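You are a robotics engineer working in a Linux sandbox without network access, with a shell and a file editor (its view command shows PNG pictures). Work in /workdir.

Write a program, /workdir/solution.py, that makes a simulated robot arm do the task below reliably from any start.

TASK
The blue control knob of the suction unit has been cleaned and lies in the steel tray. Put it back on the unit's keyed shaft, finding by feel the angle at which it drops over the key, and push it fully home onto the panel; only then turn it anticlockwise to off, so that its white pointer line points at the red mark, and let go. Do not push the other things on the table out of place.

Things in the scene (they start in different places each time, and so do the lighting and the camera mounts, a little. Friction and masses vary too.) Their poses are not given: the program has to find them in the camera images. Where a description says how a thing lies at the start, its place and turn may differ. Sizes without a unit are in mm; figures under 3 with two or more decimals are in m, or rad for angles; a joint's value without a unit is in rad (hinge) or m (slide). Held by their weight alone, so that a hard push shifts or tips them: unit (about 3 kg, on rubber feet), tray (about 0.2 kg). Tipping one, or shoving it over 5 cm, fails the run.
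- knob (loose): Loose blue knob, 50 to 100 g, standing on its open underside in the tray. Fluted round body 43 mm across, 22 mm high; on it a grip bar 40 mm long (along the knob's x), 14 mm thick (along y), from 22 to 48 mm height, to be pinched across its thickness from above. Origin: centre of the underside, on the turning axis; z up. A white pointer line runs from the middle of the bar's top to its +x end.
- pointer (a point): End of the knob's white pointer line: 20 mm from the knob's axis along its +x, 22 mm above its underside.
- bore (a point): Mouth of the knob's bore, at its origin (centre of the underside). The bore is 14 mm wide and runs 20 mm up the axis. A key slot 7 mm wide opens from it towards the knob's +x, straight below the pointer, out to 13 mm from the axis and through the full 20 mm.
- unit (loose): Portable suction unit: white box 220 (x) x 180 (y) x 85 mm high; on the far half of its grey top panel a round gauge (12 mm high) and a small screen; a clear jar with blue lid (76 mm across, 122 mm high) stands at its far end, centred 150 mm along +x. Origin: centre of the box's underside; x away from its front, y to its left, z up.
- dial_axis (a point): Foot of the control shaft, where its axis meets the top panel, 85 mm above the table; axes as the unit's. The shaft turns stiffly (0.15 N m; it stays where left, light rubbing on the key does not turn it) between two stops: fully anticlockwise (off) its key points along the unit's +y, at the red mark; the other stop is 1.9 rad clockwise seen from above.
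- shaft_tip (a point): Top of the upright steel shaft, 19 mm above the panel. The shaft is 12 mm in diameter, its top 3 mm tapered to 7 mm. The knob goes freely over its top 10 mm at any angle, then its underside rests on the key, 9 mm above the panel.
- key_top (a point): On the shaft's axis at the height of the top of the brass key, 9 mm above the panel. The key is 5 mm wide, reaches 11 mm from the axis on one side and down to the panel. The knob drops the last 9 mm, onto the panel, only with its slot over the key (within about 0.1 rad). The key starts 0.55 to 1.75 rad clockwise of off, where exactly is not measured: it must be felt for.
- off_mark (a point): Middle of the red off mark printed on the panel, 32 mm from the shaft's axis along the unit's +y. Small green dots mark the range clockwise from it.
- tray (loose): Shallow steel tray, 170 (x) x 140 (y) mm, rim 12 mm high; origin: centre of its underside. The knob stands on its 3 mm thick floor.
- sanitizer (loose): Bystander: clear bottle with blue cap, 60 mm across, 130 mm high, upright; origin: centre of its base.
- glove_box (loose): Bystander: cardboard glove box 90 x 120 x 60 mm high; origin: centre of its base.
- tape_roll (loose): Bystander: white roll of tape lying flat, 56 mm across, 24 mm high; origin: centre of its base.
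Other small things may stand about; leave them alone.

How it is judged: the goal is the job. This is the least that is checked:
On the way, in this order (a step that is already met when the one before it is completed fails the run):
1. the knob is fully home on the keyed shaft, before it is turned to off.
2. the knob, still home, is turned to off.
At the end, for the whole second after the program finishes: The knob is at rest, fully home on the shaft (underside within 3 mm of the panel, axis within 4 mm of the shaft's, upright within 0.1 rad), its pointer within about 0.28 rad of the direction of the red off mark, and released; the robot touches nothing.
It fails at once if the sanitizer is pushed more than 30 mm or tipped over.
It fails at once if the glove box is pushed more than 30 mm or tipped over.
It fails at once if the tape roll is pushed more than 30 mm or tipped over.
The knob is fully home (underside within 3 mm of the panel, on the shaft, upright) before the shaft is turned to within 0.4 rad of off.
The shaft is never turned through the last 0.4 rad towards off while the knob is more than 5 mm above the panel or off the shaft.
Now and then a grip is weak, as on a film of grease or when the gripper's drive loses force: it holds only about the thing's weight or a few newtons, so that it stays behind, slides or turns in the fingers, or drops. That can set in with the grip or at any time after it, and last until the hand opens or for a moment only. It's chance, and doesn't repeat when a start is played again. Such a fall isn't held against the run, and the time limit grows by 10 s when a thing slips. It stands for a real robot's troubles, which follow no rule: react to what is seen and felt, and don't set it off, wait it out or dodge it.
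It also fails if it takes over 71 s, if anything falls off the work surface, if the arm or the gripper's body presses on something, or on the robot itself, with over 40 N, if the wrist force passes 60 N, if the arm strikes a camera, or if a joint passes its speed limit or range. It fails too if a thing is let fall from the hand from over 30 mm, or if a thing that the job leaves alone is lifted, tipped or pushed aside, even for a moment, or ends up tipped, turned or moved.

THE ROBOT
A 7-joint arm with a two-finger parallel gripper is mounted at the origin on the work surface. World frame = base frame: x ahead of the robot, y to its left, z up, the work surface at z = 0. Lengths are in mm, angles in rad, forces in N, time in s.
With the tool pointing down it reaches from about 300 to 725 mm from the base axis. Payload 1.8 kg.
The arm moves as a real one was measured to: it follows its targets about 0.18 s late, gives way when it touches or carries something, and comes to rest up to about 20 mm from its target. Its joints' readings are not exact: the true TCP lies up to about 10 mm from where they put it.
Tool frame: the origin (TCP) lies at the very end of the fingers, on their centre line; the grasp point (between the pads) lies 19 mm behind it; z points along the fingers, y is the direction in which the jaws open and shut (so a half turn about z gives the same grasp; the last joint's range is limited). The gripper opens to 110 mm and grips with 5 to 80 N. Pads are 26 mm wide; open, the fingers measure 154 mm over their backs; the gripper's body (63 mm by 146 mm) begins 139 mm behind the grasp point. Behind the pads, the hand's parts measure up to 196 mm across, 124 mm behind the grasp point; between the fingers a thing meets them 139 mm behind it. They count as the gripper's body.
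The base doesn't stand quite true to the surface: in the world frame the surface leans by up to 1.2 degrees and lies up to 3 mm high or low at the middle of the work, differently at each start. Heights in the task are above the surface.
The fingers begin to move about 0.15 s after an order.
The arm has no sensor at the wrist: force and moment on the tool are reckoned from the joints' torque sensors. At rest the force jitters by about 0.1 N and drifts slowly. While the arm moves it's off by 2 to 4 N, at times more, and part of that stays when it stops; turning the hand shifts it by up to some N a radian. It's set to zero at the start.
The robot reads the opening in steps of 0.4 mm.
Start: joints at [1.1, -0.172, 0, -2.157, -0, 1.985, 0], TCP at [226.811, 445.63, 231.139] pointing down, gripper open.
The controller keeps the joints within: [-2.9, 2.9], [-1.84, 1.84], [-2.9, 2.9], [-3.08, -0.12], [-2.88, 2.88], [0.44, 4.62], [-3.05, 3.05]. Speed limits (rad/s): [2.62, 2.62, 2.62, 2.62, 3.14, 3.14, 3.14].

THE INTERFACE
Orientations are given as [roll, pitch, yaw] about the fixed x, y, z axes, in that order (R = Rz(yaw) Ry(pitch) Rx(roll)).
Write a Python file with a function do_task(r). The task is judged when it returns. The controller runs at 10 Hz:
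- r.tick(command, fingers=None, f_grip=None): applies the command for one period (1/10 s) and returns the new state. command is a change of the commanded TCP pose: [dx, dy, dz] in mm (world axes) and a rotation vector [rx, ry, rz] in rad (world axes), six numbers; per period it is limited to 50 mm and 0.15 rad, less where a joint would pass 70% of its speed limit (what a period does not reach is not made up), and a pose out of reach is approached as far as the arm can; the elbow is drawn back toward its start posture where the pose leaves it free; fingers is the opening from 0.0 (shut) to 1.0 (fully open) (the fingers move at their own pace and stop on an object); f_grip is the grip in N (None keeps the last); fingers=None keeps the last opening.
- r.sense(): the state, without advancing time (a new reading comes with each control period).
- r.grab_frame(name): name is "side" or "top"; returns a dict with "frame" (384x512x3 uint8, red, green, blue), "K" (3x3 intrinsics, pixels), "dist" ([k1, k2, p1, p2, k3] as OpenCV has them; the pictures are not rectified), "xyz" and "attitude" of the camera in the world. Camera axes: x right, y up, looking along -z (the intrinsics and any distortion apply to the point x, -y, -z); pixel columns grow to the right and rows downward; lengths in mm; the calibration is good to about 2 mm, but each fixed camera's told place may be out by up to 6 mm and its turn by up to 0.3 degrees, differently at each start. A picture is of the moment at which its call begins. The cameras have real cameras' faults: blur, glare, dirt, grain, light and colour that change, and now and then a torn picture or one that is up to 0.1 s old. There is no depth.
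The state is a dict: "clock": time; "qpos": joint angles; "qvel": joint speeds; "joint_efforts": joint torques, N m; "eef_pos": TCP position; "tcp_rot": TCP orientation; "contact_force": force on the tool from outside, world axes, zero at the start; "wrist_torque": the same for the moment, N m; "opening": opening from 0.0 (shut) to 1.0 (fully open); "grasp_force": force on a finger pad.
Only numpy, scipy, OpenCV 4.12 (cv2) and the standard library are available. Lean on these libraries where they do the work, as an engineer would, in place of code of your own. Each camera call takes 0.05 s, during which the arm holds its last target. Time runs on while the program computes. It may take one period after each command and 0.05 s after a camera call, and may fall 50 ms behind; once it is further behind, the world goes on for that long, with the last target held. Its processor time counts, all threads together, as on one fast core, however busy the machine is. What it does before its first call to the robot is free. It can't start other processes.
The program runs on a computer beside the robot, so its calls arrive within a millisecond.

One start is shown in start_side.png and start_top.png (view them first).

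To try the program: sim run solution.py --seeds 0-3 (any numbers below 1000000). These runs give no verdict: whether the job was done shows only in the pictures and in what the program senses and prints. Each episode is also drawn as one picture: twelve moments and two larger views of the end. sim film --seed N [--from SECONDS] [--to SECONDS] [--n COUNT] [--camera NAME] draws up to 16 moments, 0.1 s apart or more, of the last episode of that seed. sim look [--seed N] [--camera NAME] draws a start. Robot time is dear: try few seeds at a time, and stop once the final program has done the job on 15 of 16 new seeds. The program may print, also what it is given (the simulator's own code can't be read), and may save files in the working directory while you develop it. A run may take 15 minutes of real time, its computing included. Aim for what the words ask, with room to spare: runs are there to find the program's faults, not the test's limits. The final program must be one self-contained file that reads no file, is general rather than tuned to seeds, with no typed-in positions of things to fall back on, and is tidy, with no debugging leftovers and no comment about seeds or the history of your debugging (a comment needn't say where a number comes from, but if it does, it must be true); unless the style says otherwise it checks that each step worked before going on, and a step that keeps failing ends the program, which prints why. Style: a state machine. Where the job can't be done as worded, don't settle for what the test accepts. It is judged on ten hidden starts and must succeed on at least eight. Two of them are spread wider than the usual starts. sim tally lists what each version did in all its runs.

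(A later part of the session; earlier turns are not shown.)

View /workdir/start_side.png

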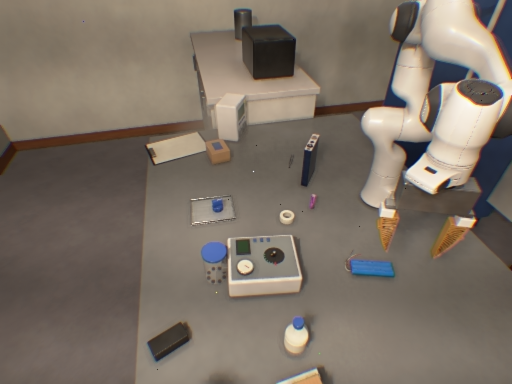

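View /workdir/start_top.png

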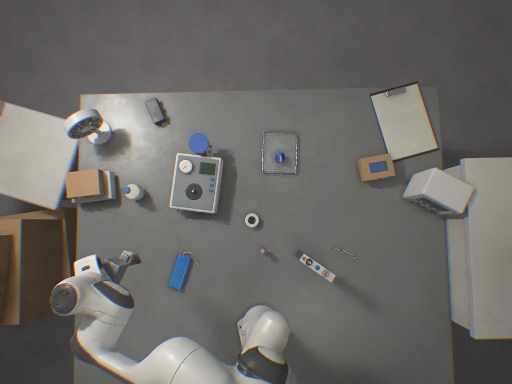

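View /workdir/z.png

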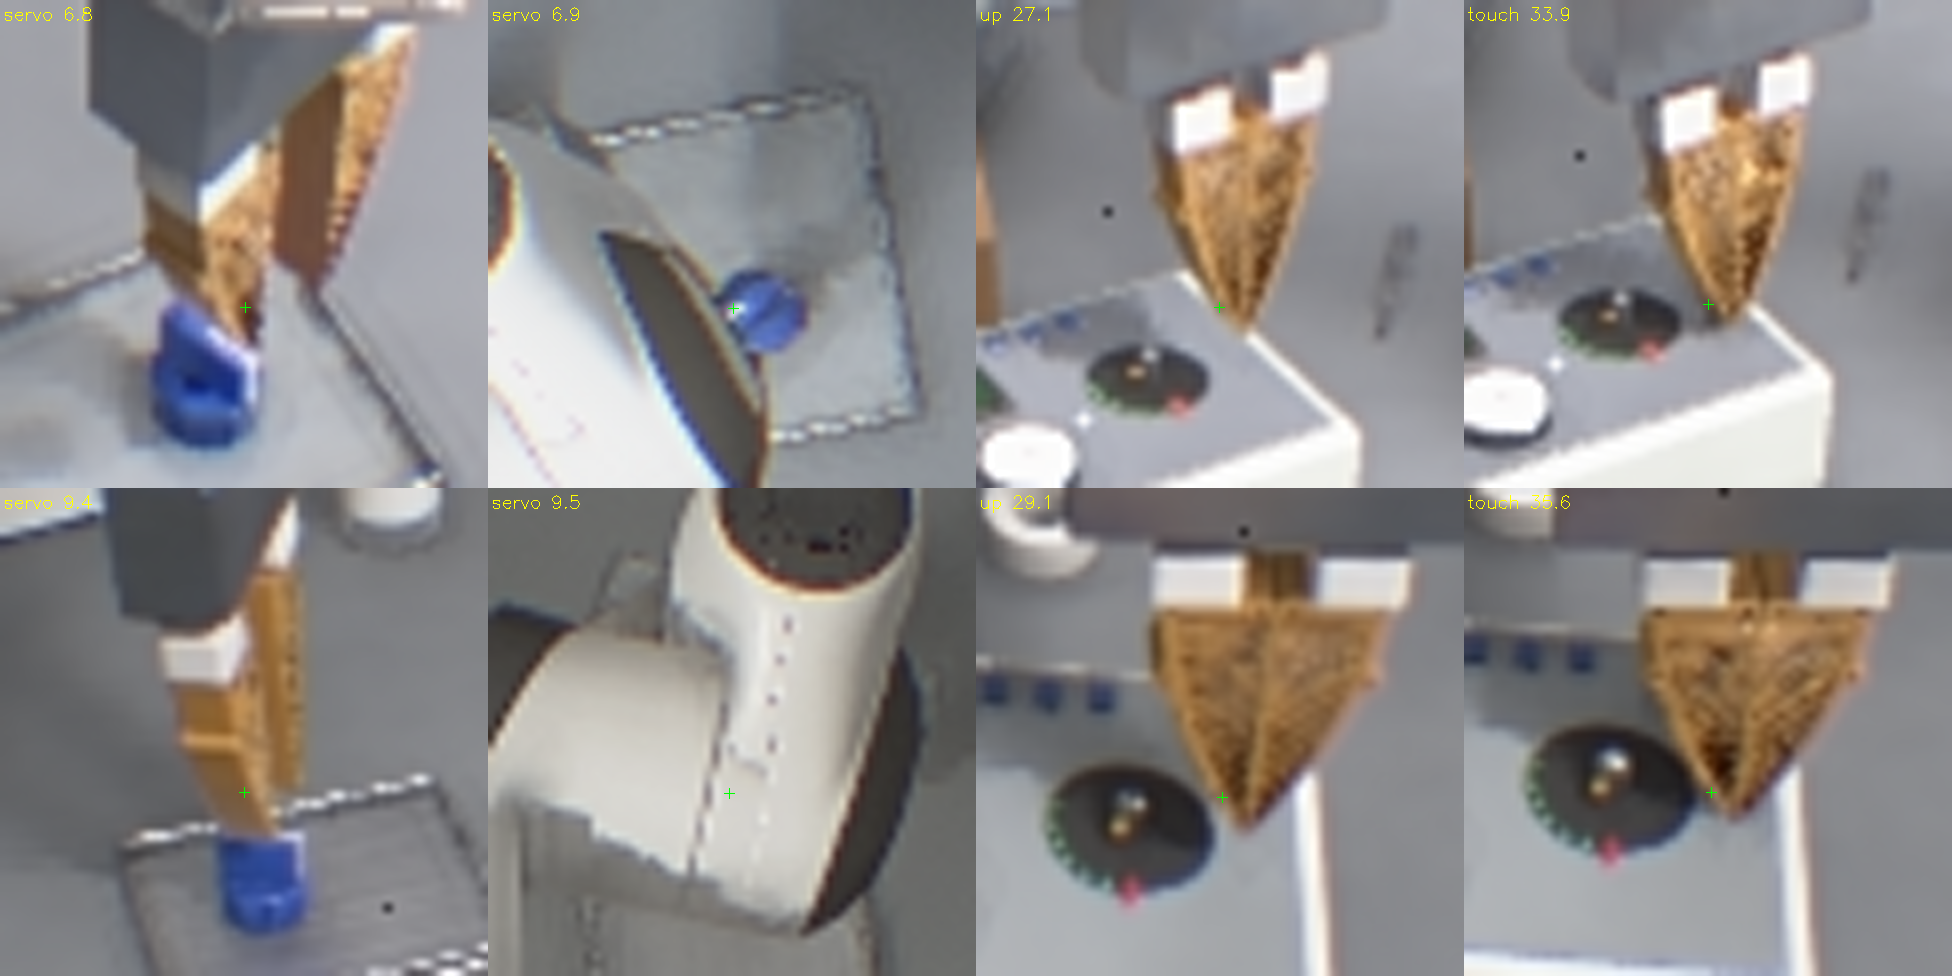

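```bash
cd /workdir; cat > e2b.py <<'E'
class B:
    def __init__(s,r):
        s.r=r; s.s=r.sense(); s.p=np.array(s.s['eef_pos']); s.yaw=s.s['tcp_rot'][2]; s.tag=''
        s.cp=s.p.copy(); s.cR=Rotation.from_euler('xyz',s.s['tcp_rot']); s.trim=np.zeros(6); s.sg=1; s.amp=0; s.g=0; s.hist=[]
    def tick(s,p=None,yaw=None,**k):
        if p is not None: s.p=np.array(p,float)
        if yaw is not None: s.yaw=yaw
        R=Rotation.from_euler('xyz',[np.pi,0,s.yaw]); s.hist=(s.hist+[(s.p,R)])[-3:]
        hp,hR=s.hist[0]
        e=np.r_[hp-s.s['eef_pos'],(hR*Rotation.from_euler('xyz',s.s['tcp_rot']).inv()).as_rotvec()]
        s.trim+=s.g*e
        s.sg*=-1
        d=s.trim+fk(s.s['qpos'],348.3)[2]@(np.array([5,9,5,9,13,28,15])*1e-3*s.amp*s.sg)
        cp=s.p+d[:3]; cR=Rotation.from_rotvec(d[3:])*R
        s.s=s.r.tick([*(cp-s.cp),*(cR*s.cR.inv()).as_rotvec()],**k); s.cp,s.cR=cp,cR
        LOG.append(dict(s.s,cmd=s.p.copy(),cyaw=s.yaw,tag=s.tag,trim=s.trim.copy()))
    go=A.go; wait=A.wait; look=A.look
def do_task(r):
    a=B(r); top,side,d,uy,base,y=percept(a); key=int(base[0])
    try:
        t=d+turn(uy)@[-45,0,0]
        a.tag='go'; a.go([*t[:2],200],uy+1.4,fingers=0,v=350)
        for amp in (.7,1.,1.3):
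            a.amp=amp; a.g=0; a.trim*=0; a.tag='a%.1f'%amp
            a.go([*t[:2],200]); a.go([*t[:2],125]); a.wait(3); a.g=.15; a.wait(14)
            a.go(a.p+[5,0,0]); a.wait(7); a.go(a.p+[0,5,0]); a.wait(7)
            for i in range(14): a.tick(a.p+[0,0,-1.5])
            a.wait(3)
        a.amp=1; a.g=0; a.tag='touch'
        for i in range(28): a.tick(a.p+[0,0,-1.])
        for i in range(20): a.tick(yaw=a.yaw-.03)
        a.go(a.p+[0,0,40])
    finally: dump('e2',key,d=d,uy=uy,base=base,y=y)
E
cat vision.py kin.py h.py e2b.py > e2.py; sim run e2.py --seeds 1; python3 - <<'E'
import pickle,numpy as np
np.set_printoptions(precision=1,suppress=True,linewidth=200,floatmode='fixed',sign=' ')
L,P,k=pickle.load(open('data/e2_500.pkl','rb'))
for i,s in enumerate(L):
    if s['tag']!='go' and i%3==0:
        rp=s['tcp_rot']; print(f"{s['clock']:.1f} {s['tag']} z{s['eef_pos'][2]:.1f}",s['eef_pos']-s['cmd'],np.array([rp[0]%(2*np.pi)-np.pi,rp[1],rp[2]-s['cyaw']])*1000,'tr',s['trim'][:3],'F',s['contact_force'],'t7 %.3f'%s['joint_efforts'][6],'dq',(s['qpos']-L[i-1]['qpos'])*1000)
E
```

```text
seed 1: ran (27.97 s, 0.38 s of it while the program computed)
  peaks (forces smoothed over 0.04 s; joint_speed as a share of its limit): {'wrist_N': 10.81, 'joint_speed': 0.32}
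seed 1 drawn, picture: /workdir/pics/film_19_1.png
1 run
4.0 a0.7 z198.3 [-7.7  3.6  6.1] [  4.1 -11.3 -15.9] tr [ 0.0  0.0  0.0] F [ 1.1  1.6  0.4] t7 -0.490 dq [-20.4  19.0  13.7   7.8  17.7  11.7 -15.1]
4.3 a0.7 z177.6 [-4.0  1.4 44.8] [ 5.1 -5.5 -7.2] tr [ 0.0  0.0  0.0] F [ 1.5  2.3  1.8] t7 -0.520 dq [-19.6  26.0   9.9 -20.4  13.3  41.5 -17.3]
4.6 a0.7 z126.1 [-7.5  1.0  1.1] [ 22.2  -3.3 -11.2] tr [ 0.0  0.0  0.0] F [ 2.1  2.2 -1.1] t7 -0.625 dq [-21.5  29.1  17.1 -12.1  14.8  28.4  -7.7]
4.9 a0.7 z123.0 [-6.0 -0.0 -2.0] [22.8  1.7 -6.8] tr [ 2.2 -0.1  0.9] F [ 1.6  2.3  0.6] t7 -0.542 dq [-20.2   0.0  19.9  -0.4   4.7   1.8  -8.0]
5.2 a0.7 z126.0 [-2.2 -0.6  1.0] [ 6.9 -0.1 -8.1] tr [ 4.3  0.0  1.3] F [ 1.5  1.8  0.7] t7 -0.534 dq [-17.6   0.1  16.3  -0.2   8.9   3.8  -4.3]
5.5 a0.7 z127.2 [-0.9 -0.1  2.2] [ 0.9  0.2 -0.9] tr [ 5.0  0.2  0.7] F [ 1.0  1.9  0.4] t7 -0.491 dq [-15.5   0.4  15.9  -1.0   3.4   0.9  -6.9]
5.8 a0.7 z126.3 [-0.1  0.3  1.3] [-2.0 -1.0 -2.9] tr [ 5.3  0.2 -0.2] F [ 1.3  1.1  0.9] t7 -0.527 dq [-14.6   2.5  13.9  -0.5   6.6   2.8  -1.9]
6.1 a0.7 z124.9 [-0.2  0.2 -0.1] [-0.7  0.3  1.5] tr [ 5.4  0.1 -0.6] F [ 0.6  2.2  0.5] t7 -0.455 dq [-12.9   1.5  13.2  -0.6   2.1   0.6  -4.9]
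6.4 a0.7 z123.7 [-3.6  1.7 -1.3] [-3.0 -1.9 -0.9] tr [ 6.1 -0.1 -0.4] F [-0.1  1.5 -0.3] t7 -0.392 dq [-10.7   3.2  12.0   0.2   7.5   2.9  -0.9]
6.7 a0.7 z122.8 [-2.1  2.0 -2.2] [-2.0 -0.7  2.2] tr [ 7.5 -1.0  0.4] F [ 1.3  2.7 -0.0] t7 -0.496 dq [-10.3   2.1  10.7   1.5   1.6   0.1  -3.6]
7.0 a0.7 z123.6 [-0.3 -4.3 -1.4] [-4.0  0.0 -0.9] tr [ 8.2 -1.7  1.2] F [ 2.1  2.5  0.3] t7 -0.534 dq [-9.8  1.5  9.1  1.6  3.7  0.1 -0.8]
7.3 a0.7 z124.4 [ 2.2 -0.5 -0.6] [-4.6  1.9  5.3] tr [ 7.9 -1.0  1.7] F [ 0.9  1.5 -0.4] t7 -0.428 dq [-6.8  0.3 10.5  0.2  1.2 -0.3 -0.0]
7.6 a0.7 z124.6 [ 2.5 -0.2 -0.4] [-4.7  1.6  1.6] tr [ 6.8 -1.0  1.9] F [ 0.9  1.2  0.8] t7 -0.263 dq [-7.9  0.4  7.0  0.3  2.5 -0.0 -0.0]
7.9 a0.7 z124.6 [ 1.9 -0.7  2.6] [-3.0  2.1  0.2] tr [ 5.8 -0.8  2.1] F [ 1.6  1.9  0.4] t7 -0.565 dq [-6.6  0.5  6.7  0.0  0.6 -0.5 -1.2]
8.2 a0.7 z121.7 [ 0.8 -0.4  4.2] [ 2.1 -0.6 -2.5] tr [ 5.1 -0.5  1.2] F [ 2.9  1.6  1.8] t7 -0.499 dq [-6.0  3.3  5.6 -0.0  2.6  0.6 -0.3]
8.5 a0.7 z116.8 [-0.8  0.1  3.8] [ 9.9 -3.1 -0.6] tr [ 5.0 -0.4  0.0] F [ 1.2  2.1  0.8] t7 -0.478 dq [-5.1  3.4  5.4 -0.8  0.7  0.8 -2.3]
8.8 a0.7 z112.0 [-0.2 -0.2  3.5] [ 9.2 -3.7 -1.9] tr [ 5.3 -0.4 -1.0] F [ 1.3  2.5  0.0] t7 -0.419 dq [-5.0  3.2  4.4 -1.9  2.5  7.1 -0.6]
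9.1 a0.7 z106.7 [-0.2 -0.1  2.7] [ 8.4 -3.2  0.6] tr [ 5.4 -0.3 -1.8] F [ 1.7  1.5 -0.2] t7 -0.527 dq [-4.1  2.6  4.3 -2.4  0.6  4.0 -2.2]
9.4 a0.7 z102.6 [ 0.4 -0.1 -1.4] [ 2.7 -1.9 -0.4] tr [ 5.4 -0.2 -2.0] F [ 1.1  1.6  0.1] t7 -0.360 dq [-4.1  0.5  3.7 -2.6  1.9  5.7 -0.4]
9.7 a1.0 z105.9 [  0.7   2.4 -46.1] [10.4 -4.8 -0.5] tr [ 0.0  0.0  0.0] F [ 2.2  2.7 -2.5] t7 -0.564 dq [ -5.3  -4.7   4.5   6.8  -0.0 -21.4  -0.2]
10.0 a1.0 z162.6 [  4.4   0.8 -37.4] [ 6.9 -7.8 -7.1] tr [ 0.0  0.0  0.0] F [ 1.2  1.3 -0.3] t7 -0.112 dq [ -5.1 -34.4   2.5  30.9  -0.0 -55.7  -0.2]
10.3 a1.0 z191.7 [  0.5   0.7  40.3] [-3.0 -5.3 -7.4] tr [ 0.0  0.0  0.0] F [ 2.6  1.1  2.4] t7 -0.540 dq [-2.7 -1.1  2.4 -6.4  0.0  0.0 -1.1]
10.6 a1.0 z136.7 [-4.6  2.0 11.7] [13.7 -8.5 -7.5] tr [ 0.0  0.0  0.0] F [ 2.0  1.5 -1.5] t7 -0.291 dq [ -2.6  30.1   1.6 -25.6   0.5  51.6  -0.1]
10.9 a1.0 z119.3 [-5.1  1.4 -5.7] [ 24.3 -10.4  -5.2] tr [ 0.9 -0.3  0.9] F [ 2.3  2.3  0.0] t7 -0.583 dq [-2.4  0.7  2.6 -0.2  0.0  4.4 -1.5]
11.2 a1.0 z120.7 [-0.7 -0.6 -4.3] [11.8 -4.1 -4.8] tr [ 2.5 -0.6  3.2] F [ 2.4  1.8  0.9] t7 -0.256 dq [-2.3 -0.1  1.8  0.0  1.0  5.0 -0.2]
11.5 a1.0 z122.0 [ 1.1 -0.9 -3.0] [ 5.7 -1.1 -1.3] tr [ 2.5 -0.3  5.0] F [ 1.8  1.6 -0.0] t7 -0.571 dq [-1.6 -1.4  2.1 -0.5  0.1  0.1 -1.8]
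11.8 a1.0 z123.9 [ 2.5 -1.3 -1.1] [-0.7  0.8 -1.6] tr [ 1.8  0.2  6.0] F [ 2.0  1.2 -1.0] t7 -0.199 dq [-1.9 -1.3  1.4 -0.3  1.3  1.7 -0.2]
12.1 a1.0 z124.8 [ 1.7 -0.7 -0.2] [-1.1  0.5  0.7] tr [ 0.8  0.7  6.4] F [ 1.6  1.4 -0.3] t7 -0.554 dq [-1.4 -1.5  1.8 -0.9  0.1 -1.9 -1.3]
12.4 a1.0 z125.2 [-3.0 -0.2  0.2] [-3.1  0.3  0.7] tr [ 0.0  1.0  6.4] F [ 1.2  1.0  0.1] t7 -0.060 dq [-1.3 -0.1  1.7 -0.1  1.3  1.8 -0.0]
12.7 a1.0 z125.5 [-2.4  1.7  0.5] [-2.2  0.0  4.2] tr [ 1.2  0.8  6.3] F [ 0.4  3.3  1.5] t7 -0.367 dq [-0.8 -0.0  1.8  0.3  0.1 -1.9 -0.1]
13.0 a1.0 z126.3 [-1.5  1.1  1.3] [-4.5  0.4  2.3] tr [ 2.2  0.1  5.9] F [ 1.6  1.9  0.4] t7 -0.025 dq [-1.4  0.0  0.8  0.6  0.7  1.2  0.0]
13.3 a1.0 z126.3 [-1.0 -1.1  1.3] [-2.3 -0.1  7.8] tr [ 2.8  0.2  5.3] F [ 1.0  2.5  0.1] t7 -0.146 dq [-0.0 -0.0  4.5  0.0  0.1 -2.0  0.0]
13.6 a1.0 z126.5 [ 0.2  0.7  1.5] [-3.5 -0.2 10.1] tr [ 3.0  0.2  4.7] F [ 1.9  1.6  0.6] t7 0.298 dq [-0.5  0.0  0.4  0.1  0.8  1.4  0.4]
13.9 a1.0 z126.3 [-0.6  0.8  2.8] [-1.7 -1.3  8.2] tr [ 3.1 -0.1  4.1] F [ 1.7  3.0 -1.4] t7 -0.074 dq [-0.6  0.0  0.6 -0.1  0.0 -1.7  0.0]
14.2 a1.0 z125.1 [-0.2  0.4  6.1] [-2.9 -0.7  4.1] tr [ 3.3 -0.4  2.9] F [ 2.4  2.2  0.6] t7 0.314 dq [-0.8  1.6  0.5 -0.6  0.2  3.2  1.7]
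14.5 a1.0 z119.6 [-1.6  1.0  5.1] [ 2.7 -3.1  2.4] tr [ 3.6 -0.6  0.8] F [ 0.9  2.0 -0.4] t7 0.063 dq [-0.4  4.0  0.8 -1.5 -0.0  1.9  0.2]
14.8 a1.0 z113.3 [-0.7  0.5  3.3] [ 3.3 -2.8 -0.5] tr [ 4.2 -1.0 -0.5] F [ 1.9  1.6  0.2] t7 0.332 dq [-0.7  4.6  0.5 -1.1  0.0  7.4  1.2]
15.1 a1.0 z107.8 [-0.5  0.5  2.3] [ 4.1 -2.7 -1.2] tr [ 4.4 -1.2 -1.1] F [ 2.2  1.2 -0.0] t7 -0.126 dq [-0.4  3.1  0.7 -1.7 -0.0  3.5  0.0]
15.4 a1.0 z103.3 [ 0.5 -0.1 -0.7] [ 1.2 -0.8 -2.4] tr [ 4.5 -1.4 -1.4] F [ 2.3  1.2  0.4] t7 0.288 dq [-0.6  2.3  0.4 -1.8  0.0  6.2  0.4]
15.7 a1.3 z101.6 [ -0.8   1.9 -27.3] [ 6.9 -3.6 -1.9] tr [ 0.0  0.0  0.0] F [ 1.3  2.1 -0.5] t7 -0.503 dq [-1.0 -0.6  0.3  0.2 -0.0 -9.2 -1.4]
16.0 a1.3 z137.9 [  3.9   2.1 -55.0] [11.2 -7.1 -4.7] tr [ 0.0  0.0  0.0] F [ 0.9  0.8 -1.2] t7 -0.020 dq [ -2.6 -28.0  -0.0  28.9   0.1 -51.9  -0.3]
16.3 a1.3 z194.0 [ 3.5 -0.1 20.4] [-5.9  0.5 -4.6] tr [ 0.0  0.0  0.0] F [ 0.6  3.6  1.1] t7 -0.490 dq [ -1.5 -19.5   0.0   6.6  -0.1 -21.3  -2.3]
16.6 a1.3 z157.1 [-2.2  1.5 32.1] [ 5.2 -5.6 -5.8] tr [ 0.0  0.0  0.0] F [ 1.8  2.2  1.1] t7 -0.067 dq [ -0.9  24.0   0.5 -33.2   0.7  59.8  -0.1]
16.9 a1.3 z118.9 [-6.0  2.4 -6.1] [ 25.0 -14.9  -4.2] tr [ 0.0  0.0  0.0] F [ 1.6  2.2 -1.4] t7 -0.476 dq [-0.8 10.6  0.3 -1.4 -0.1  8.9 -1.5]
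17.2 a1.3 z120.0 [-0.9  0.3 -5.0] [10.7 -7.3 -3.0] tr [ 1.9 -0.8  2.7] F [ 2.2  2.4  0.2] t7 0.019 dq [-0.3 -0.1  0.6 -0.0  0.3  7.1 -0.0]
17.5 a1.3 z121.4 [ 0.4 -0.4 -3.6] [ 6.4 -4.6 -0.8] tr [ 2.0 -0.7  4.7] F [ 1.0  2.4 -0.1] t7 -0.517 dq [-0.6 -1.4  0.3 -0.1 -0.2 -2.3 -1.0]
17.8 a1.3 z123.3 [ 2.3 -1.0 -1.7] [-0.2 -1.0  0.3] tr [ 1.6 -0.5  6.1] F [ 2.1  3.0  0.4] t7 0.091 dq [-0.2 -1.2  0.6 -0.2  0.3  3.4 -0.0]
18.1 a1.3 z124.4 [ 0.9 -0.5 -0.6] [ 1.2 -1.2  1.3] tr [ 0.7 -0.1  6.6] F [ 0.0  2.4 -0.1] t7 -0.362 dq [-0.6 -1.8  0.3 -0.7 -0.3 -3.9 -0.4]
18.4 a1.3 z125.1 [-3.7 -0.5  0.1] [-1.7  0.4  1.8] tr [ 0.2  0.2  6.8] F [ 2.1  1.7  0.5] t7 0.146 dq [-0.2 -0.6  0.6 -0.6  0.3  3.2 -0.0]
18.7 a1.3 z125.7 [-3.3  0.2  0.7] [-1.3  0.4  3.4] tr [ 1.1  0.3  6.6] F [ 1.2  1.6 -0.7] t7 -0.371 dq [-0.2 -0.0  0.8  0.7 -0.1 -3.3  0.0]
19.0 a1.3 z126.7 [-1.2  0.3  1.7] [-5.2  2.4  4.3] tr [ 2.2  0.2  6.2] F [ 2.4  1.0  0.4] t7 0.221 dq [-0.0  0.1  0.8  0.6  0.5  3.0  0.3]
19.3 a1.3 z126.8 [-2.0 -3.7  1.8] [-1.6  0.6  5.0] tr [ 2.9 -0.0  5.3] F [ 1.8  1.1 -0.8] t7 -0.199 dq [-0.0 -0.0  0.8  0.3 -0.0 -4.3 -0.0]
19.6 a1.3 z126.7 [-0.3 -1.4  1.7] [-3.1  1.8  4.3] tr [ 3.5  1.2  4.5] F [ 2.8  0.8 -0.0] t7 0.243 dq [ 0.1  0.2  1.3 -0.2  0.5  3.4  3.0]
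19.9 a1.3 z126.2 [-1.0  0.5  1.2] [ 0.5  0.1  3.7] tr [ 3.7  1.5  3.8] F [ 0.8  0.5 -1.1] t7 -0.077 dq [ 0.3  0.0  0.4 -0.0 -0.1 -3.4  0.3]
20.2 a1.3 z125.5 [ 0.4  0.8  5.0] [-2.7  1.4  0.4] tr [ 4.0  1.3  3.1] F [ 1.9  1.2  0.5] t7 0.316 dq [ 0.4  1.2  0.2 -0.6  0.3  5.0  1.9]
20.5 a1.3 z121.1 [-0.7  1.4  5.1] [ 0.6 -0.4 -0.7] tr [ 4.0  0.8  1.4] F [ 1.8  1.3 -0.5] t7 -0.240 dq [ 0.1  3.0 -0.3 -1.8 -0.2  1.5  0.0]
20.8 a1.3 z114.8 [ 0.2  1.3  3.3] [ 0.6 -0.6 -1.9] tr [ 4.2  0.2  0.1] F [ 1.7  1.2  1.4] t7 0.323 dq [ 0.3  4.6  0.0 -1.2  0.2  7.7  0.6]
21.1 a1.3 z109.0 [-0.3  1.2  2.0] [ 2.7 -1.4 -2.4] tr [ 4.2 -0.4 -0.5] F [ 1.7  0.4  0.4] t7 -0.318 dq [ 0.0  2.9 -0.4 -1.9 -0.4  2.8  0.0]
21.4 a1.3 z104.4 [ 0.9  0.6  0.4] [-0.3  0.2 -2.7] tr [ 4.1 -0.9 -0.7] F [ 2.3  1.5  0.9] t7 0.205 dq [ 0.2  3.1 -0.0 -1.5  0.1  7.1  0.1]
21.7 touch z101.8 [ 0.0  0.5 -1.2] [ 0.7  0.1 -2.9] tr [ 4.0 -1.1 -0.6] F [ 0.9  1.5  0.4] t7 -0.372 dq [-0.0  0.2 -0.4 -0.9 -0.5 -0.9 -0.0]
22.0 touch z100.6 [ 0.6  0.2  0.6] [-1.5  1.3 -3.0] tr [ 4.0 -1.1 -0.6] F [ 1.5  1.2 -0.5] t7 0.134 dq [ 0.0  1.0 -0.0 -0.5  0.0  3.3 -0.0]
22.3 touch z97.9 [-0.2  0.5  0.9] [ 0.2  0.3 -3.1] tr [ 4.0 -1.1 -0.6] F [ 1.8  1.3  0.5] t7 -0.329 dq [ 0.0  1.5 -0.1 -1.2 -0.0  0.9  0.0]
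22.6 touch z94.9 [ 0.2  0.3  0.9] [-0.4  0.7 -3.1] tr [ 4.0 -1.1 -0.6] F [ 1.9  2.5  1.5] t7 0.119 dq [-0.0  2.3  0.0 -0.6 -0.0  4.2  0.0]
22.9 touch z91.9 [-0.4  0.5  0.9] [ 1.1 -0.1 -3.2] tr [ 4.0 -1.1 -0.6] F [ 2.1  2.5  1.2] t7 -0.345 dq [ 0.0  1.5 -0.0 -1.2 -0.0  1.2 -0.0]
23.2 touch z89.0 [ 0.2  0.3  1.0] [-0.2  0.6 -3.2] tr [ 4.0 -1.1 -0.6] F [ 2.2  2.3  0.9] t7 0.116 dq [ 0.0  2.3  0.0 -0.6 -0.0  4.3  0.0]
23.5 touch z85.9 [-0.5  0.5  0.9] [ 1.2 -0.2 -3.3] tr [ 4.0 -1.1 -0.6] F [ 1.6  2.4  0.8] t7 -0.289 dq [-0.0  1.6 -0.0 -1.2 -0.0  1.2  0.0]
23.8 touch z85.5 [ 1.1 -0.1  3.5] [-3.0  2.1 -3.3] tr [ 4.0 -1.1 -0.6] F [ 1.7  2.5  1.8] t7 0.093 dq [ 0.0  0.2 -0.0  0.0  0.0  3.2  0.0]
24.1 touch z85.0 [ 1.2 -0.3  6.0] [-3.8  2.5 -3.3] tr [ 4.0 -1.1 -0.6] F [ 1.8  2.1  5.3] t7 -0.294 dq [-0.0  0.2 -0.0 -0.5 -0.0 -0.0 -0.0]
24.4 touch z85.0 [ 1.9 -0.5  9.0] [-5.9  3.5 -3.4] tr [ 4.0 -1.1 -0.6] F [-2.8  4.3  7.8] t7 0.156 dq [ 0.0  0.0 -0.0  0.1  0.0  1.3 -0.0]
24.7 touch z84.7 [ 1.4 -0.5  8.7] [-5.4  3.0 66.4] tr [ 4.0 -1.1 -0.6] F [  0.3   4.1  11.2] t7 0.500 dq [-0.2  0.0 -0.0 -0.4  0.0 -0.5 12.4]
25.0 touch z84.9 [ 2.0 -0.6  8.9] [-7.1  3.1 70.4] tr [ 4.0 -1.1 -0.6] F [-2.3  2.5  7.9] t7 0.312 dq [-0.0 -0.0  0.3  0.3  0.0  0.9 33.7]
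25.3 touch z84.8 [ 1.9 -0.8  8.8] [-7.6  2.7 75.3] tr [ 4.0 -1.1 -0.6] F [  1.1   4.2  10.3] t7 0.532 dq [-0.5  0.0  0.0 -0.4  0.0 -0.1 25.1]
25.6 touch z85.0 [ 2.7 -0.9  9.0] [-9.8  2.5 71.3] tr [ 4.0 -1.1 -0.6] F [-2.4  1.7  8.1] t7 0.338 dq [-0.0  0.0  0.7  0.2  0.0  1.1 34.8]
25.9 touch z84.8 [ 2.5 -1.3  8.8] [-10.3   1.8  75.5] tr [ 4.0 -1.1 -0.6] F [ 0.9  4.2  9.2] t7 0.591 dq [-0.9  0.0  0.0 -0.4  0.0 -0.1 25.0]
26.2 touch z85.0 [ 3.3 -1.2  9.0] [-12.4   1.1  71.5] tr [ 4.0 -1.1 -0.6] F [-3.4  0.9  7.1] t7 0.413 dq [-0.0  0.0  1.0  0.2 -0.0  1.0 35.0]
26.5 touch z84.8 [ 3.0 -1.7 -1.5] [-12.7   0.1  46.1] tr [ 4.0 -1.1 -0.6] F [ 0.5  2.7  8.6] t7 0.494 dq [-1.1  0.0  0.0 -0.4 -0.0 -0.1 24.4]
```

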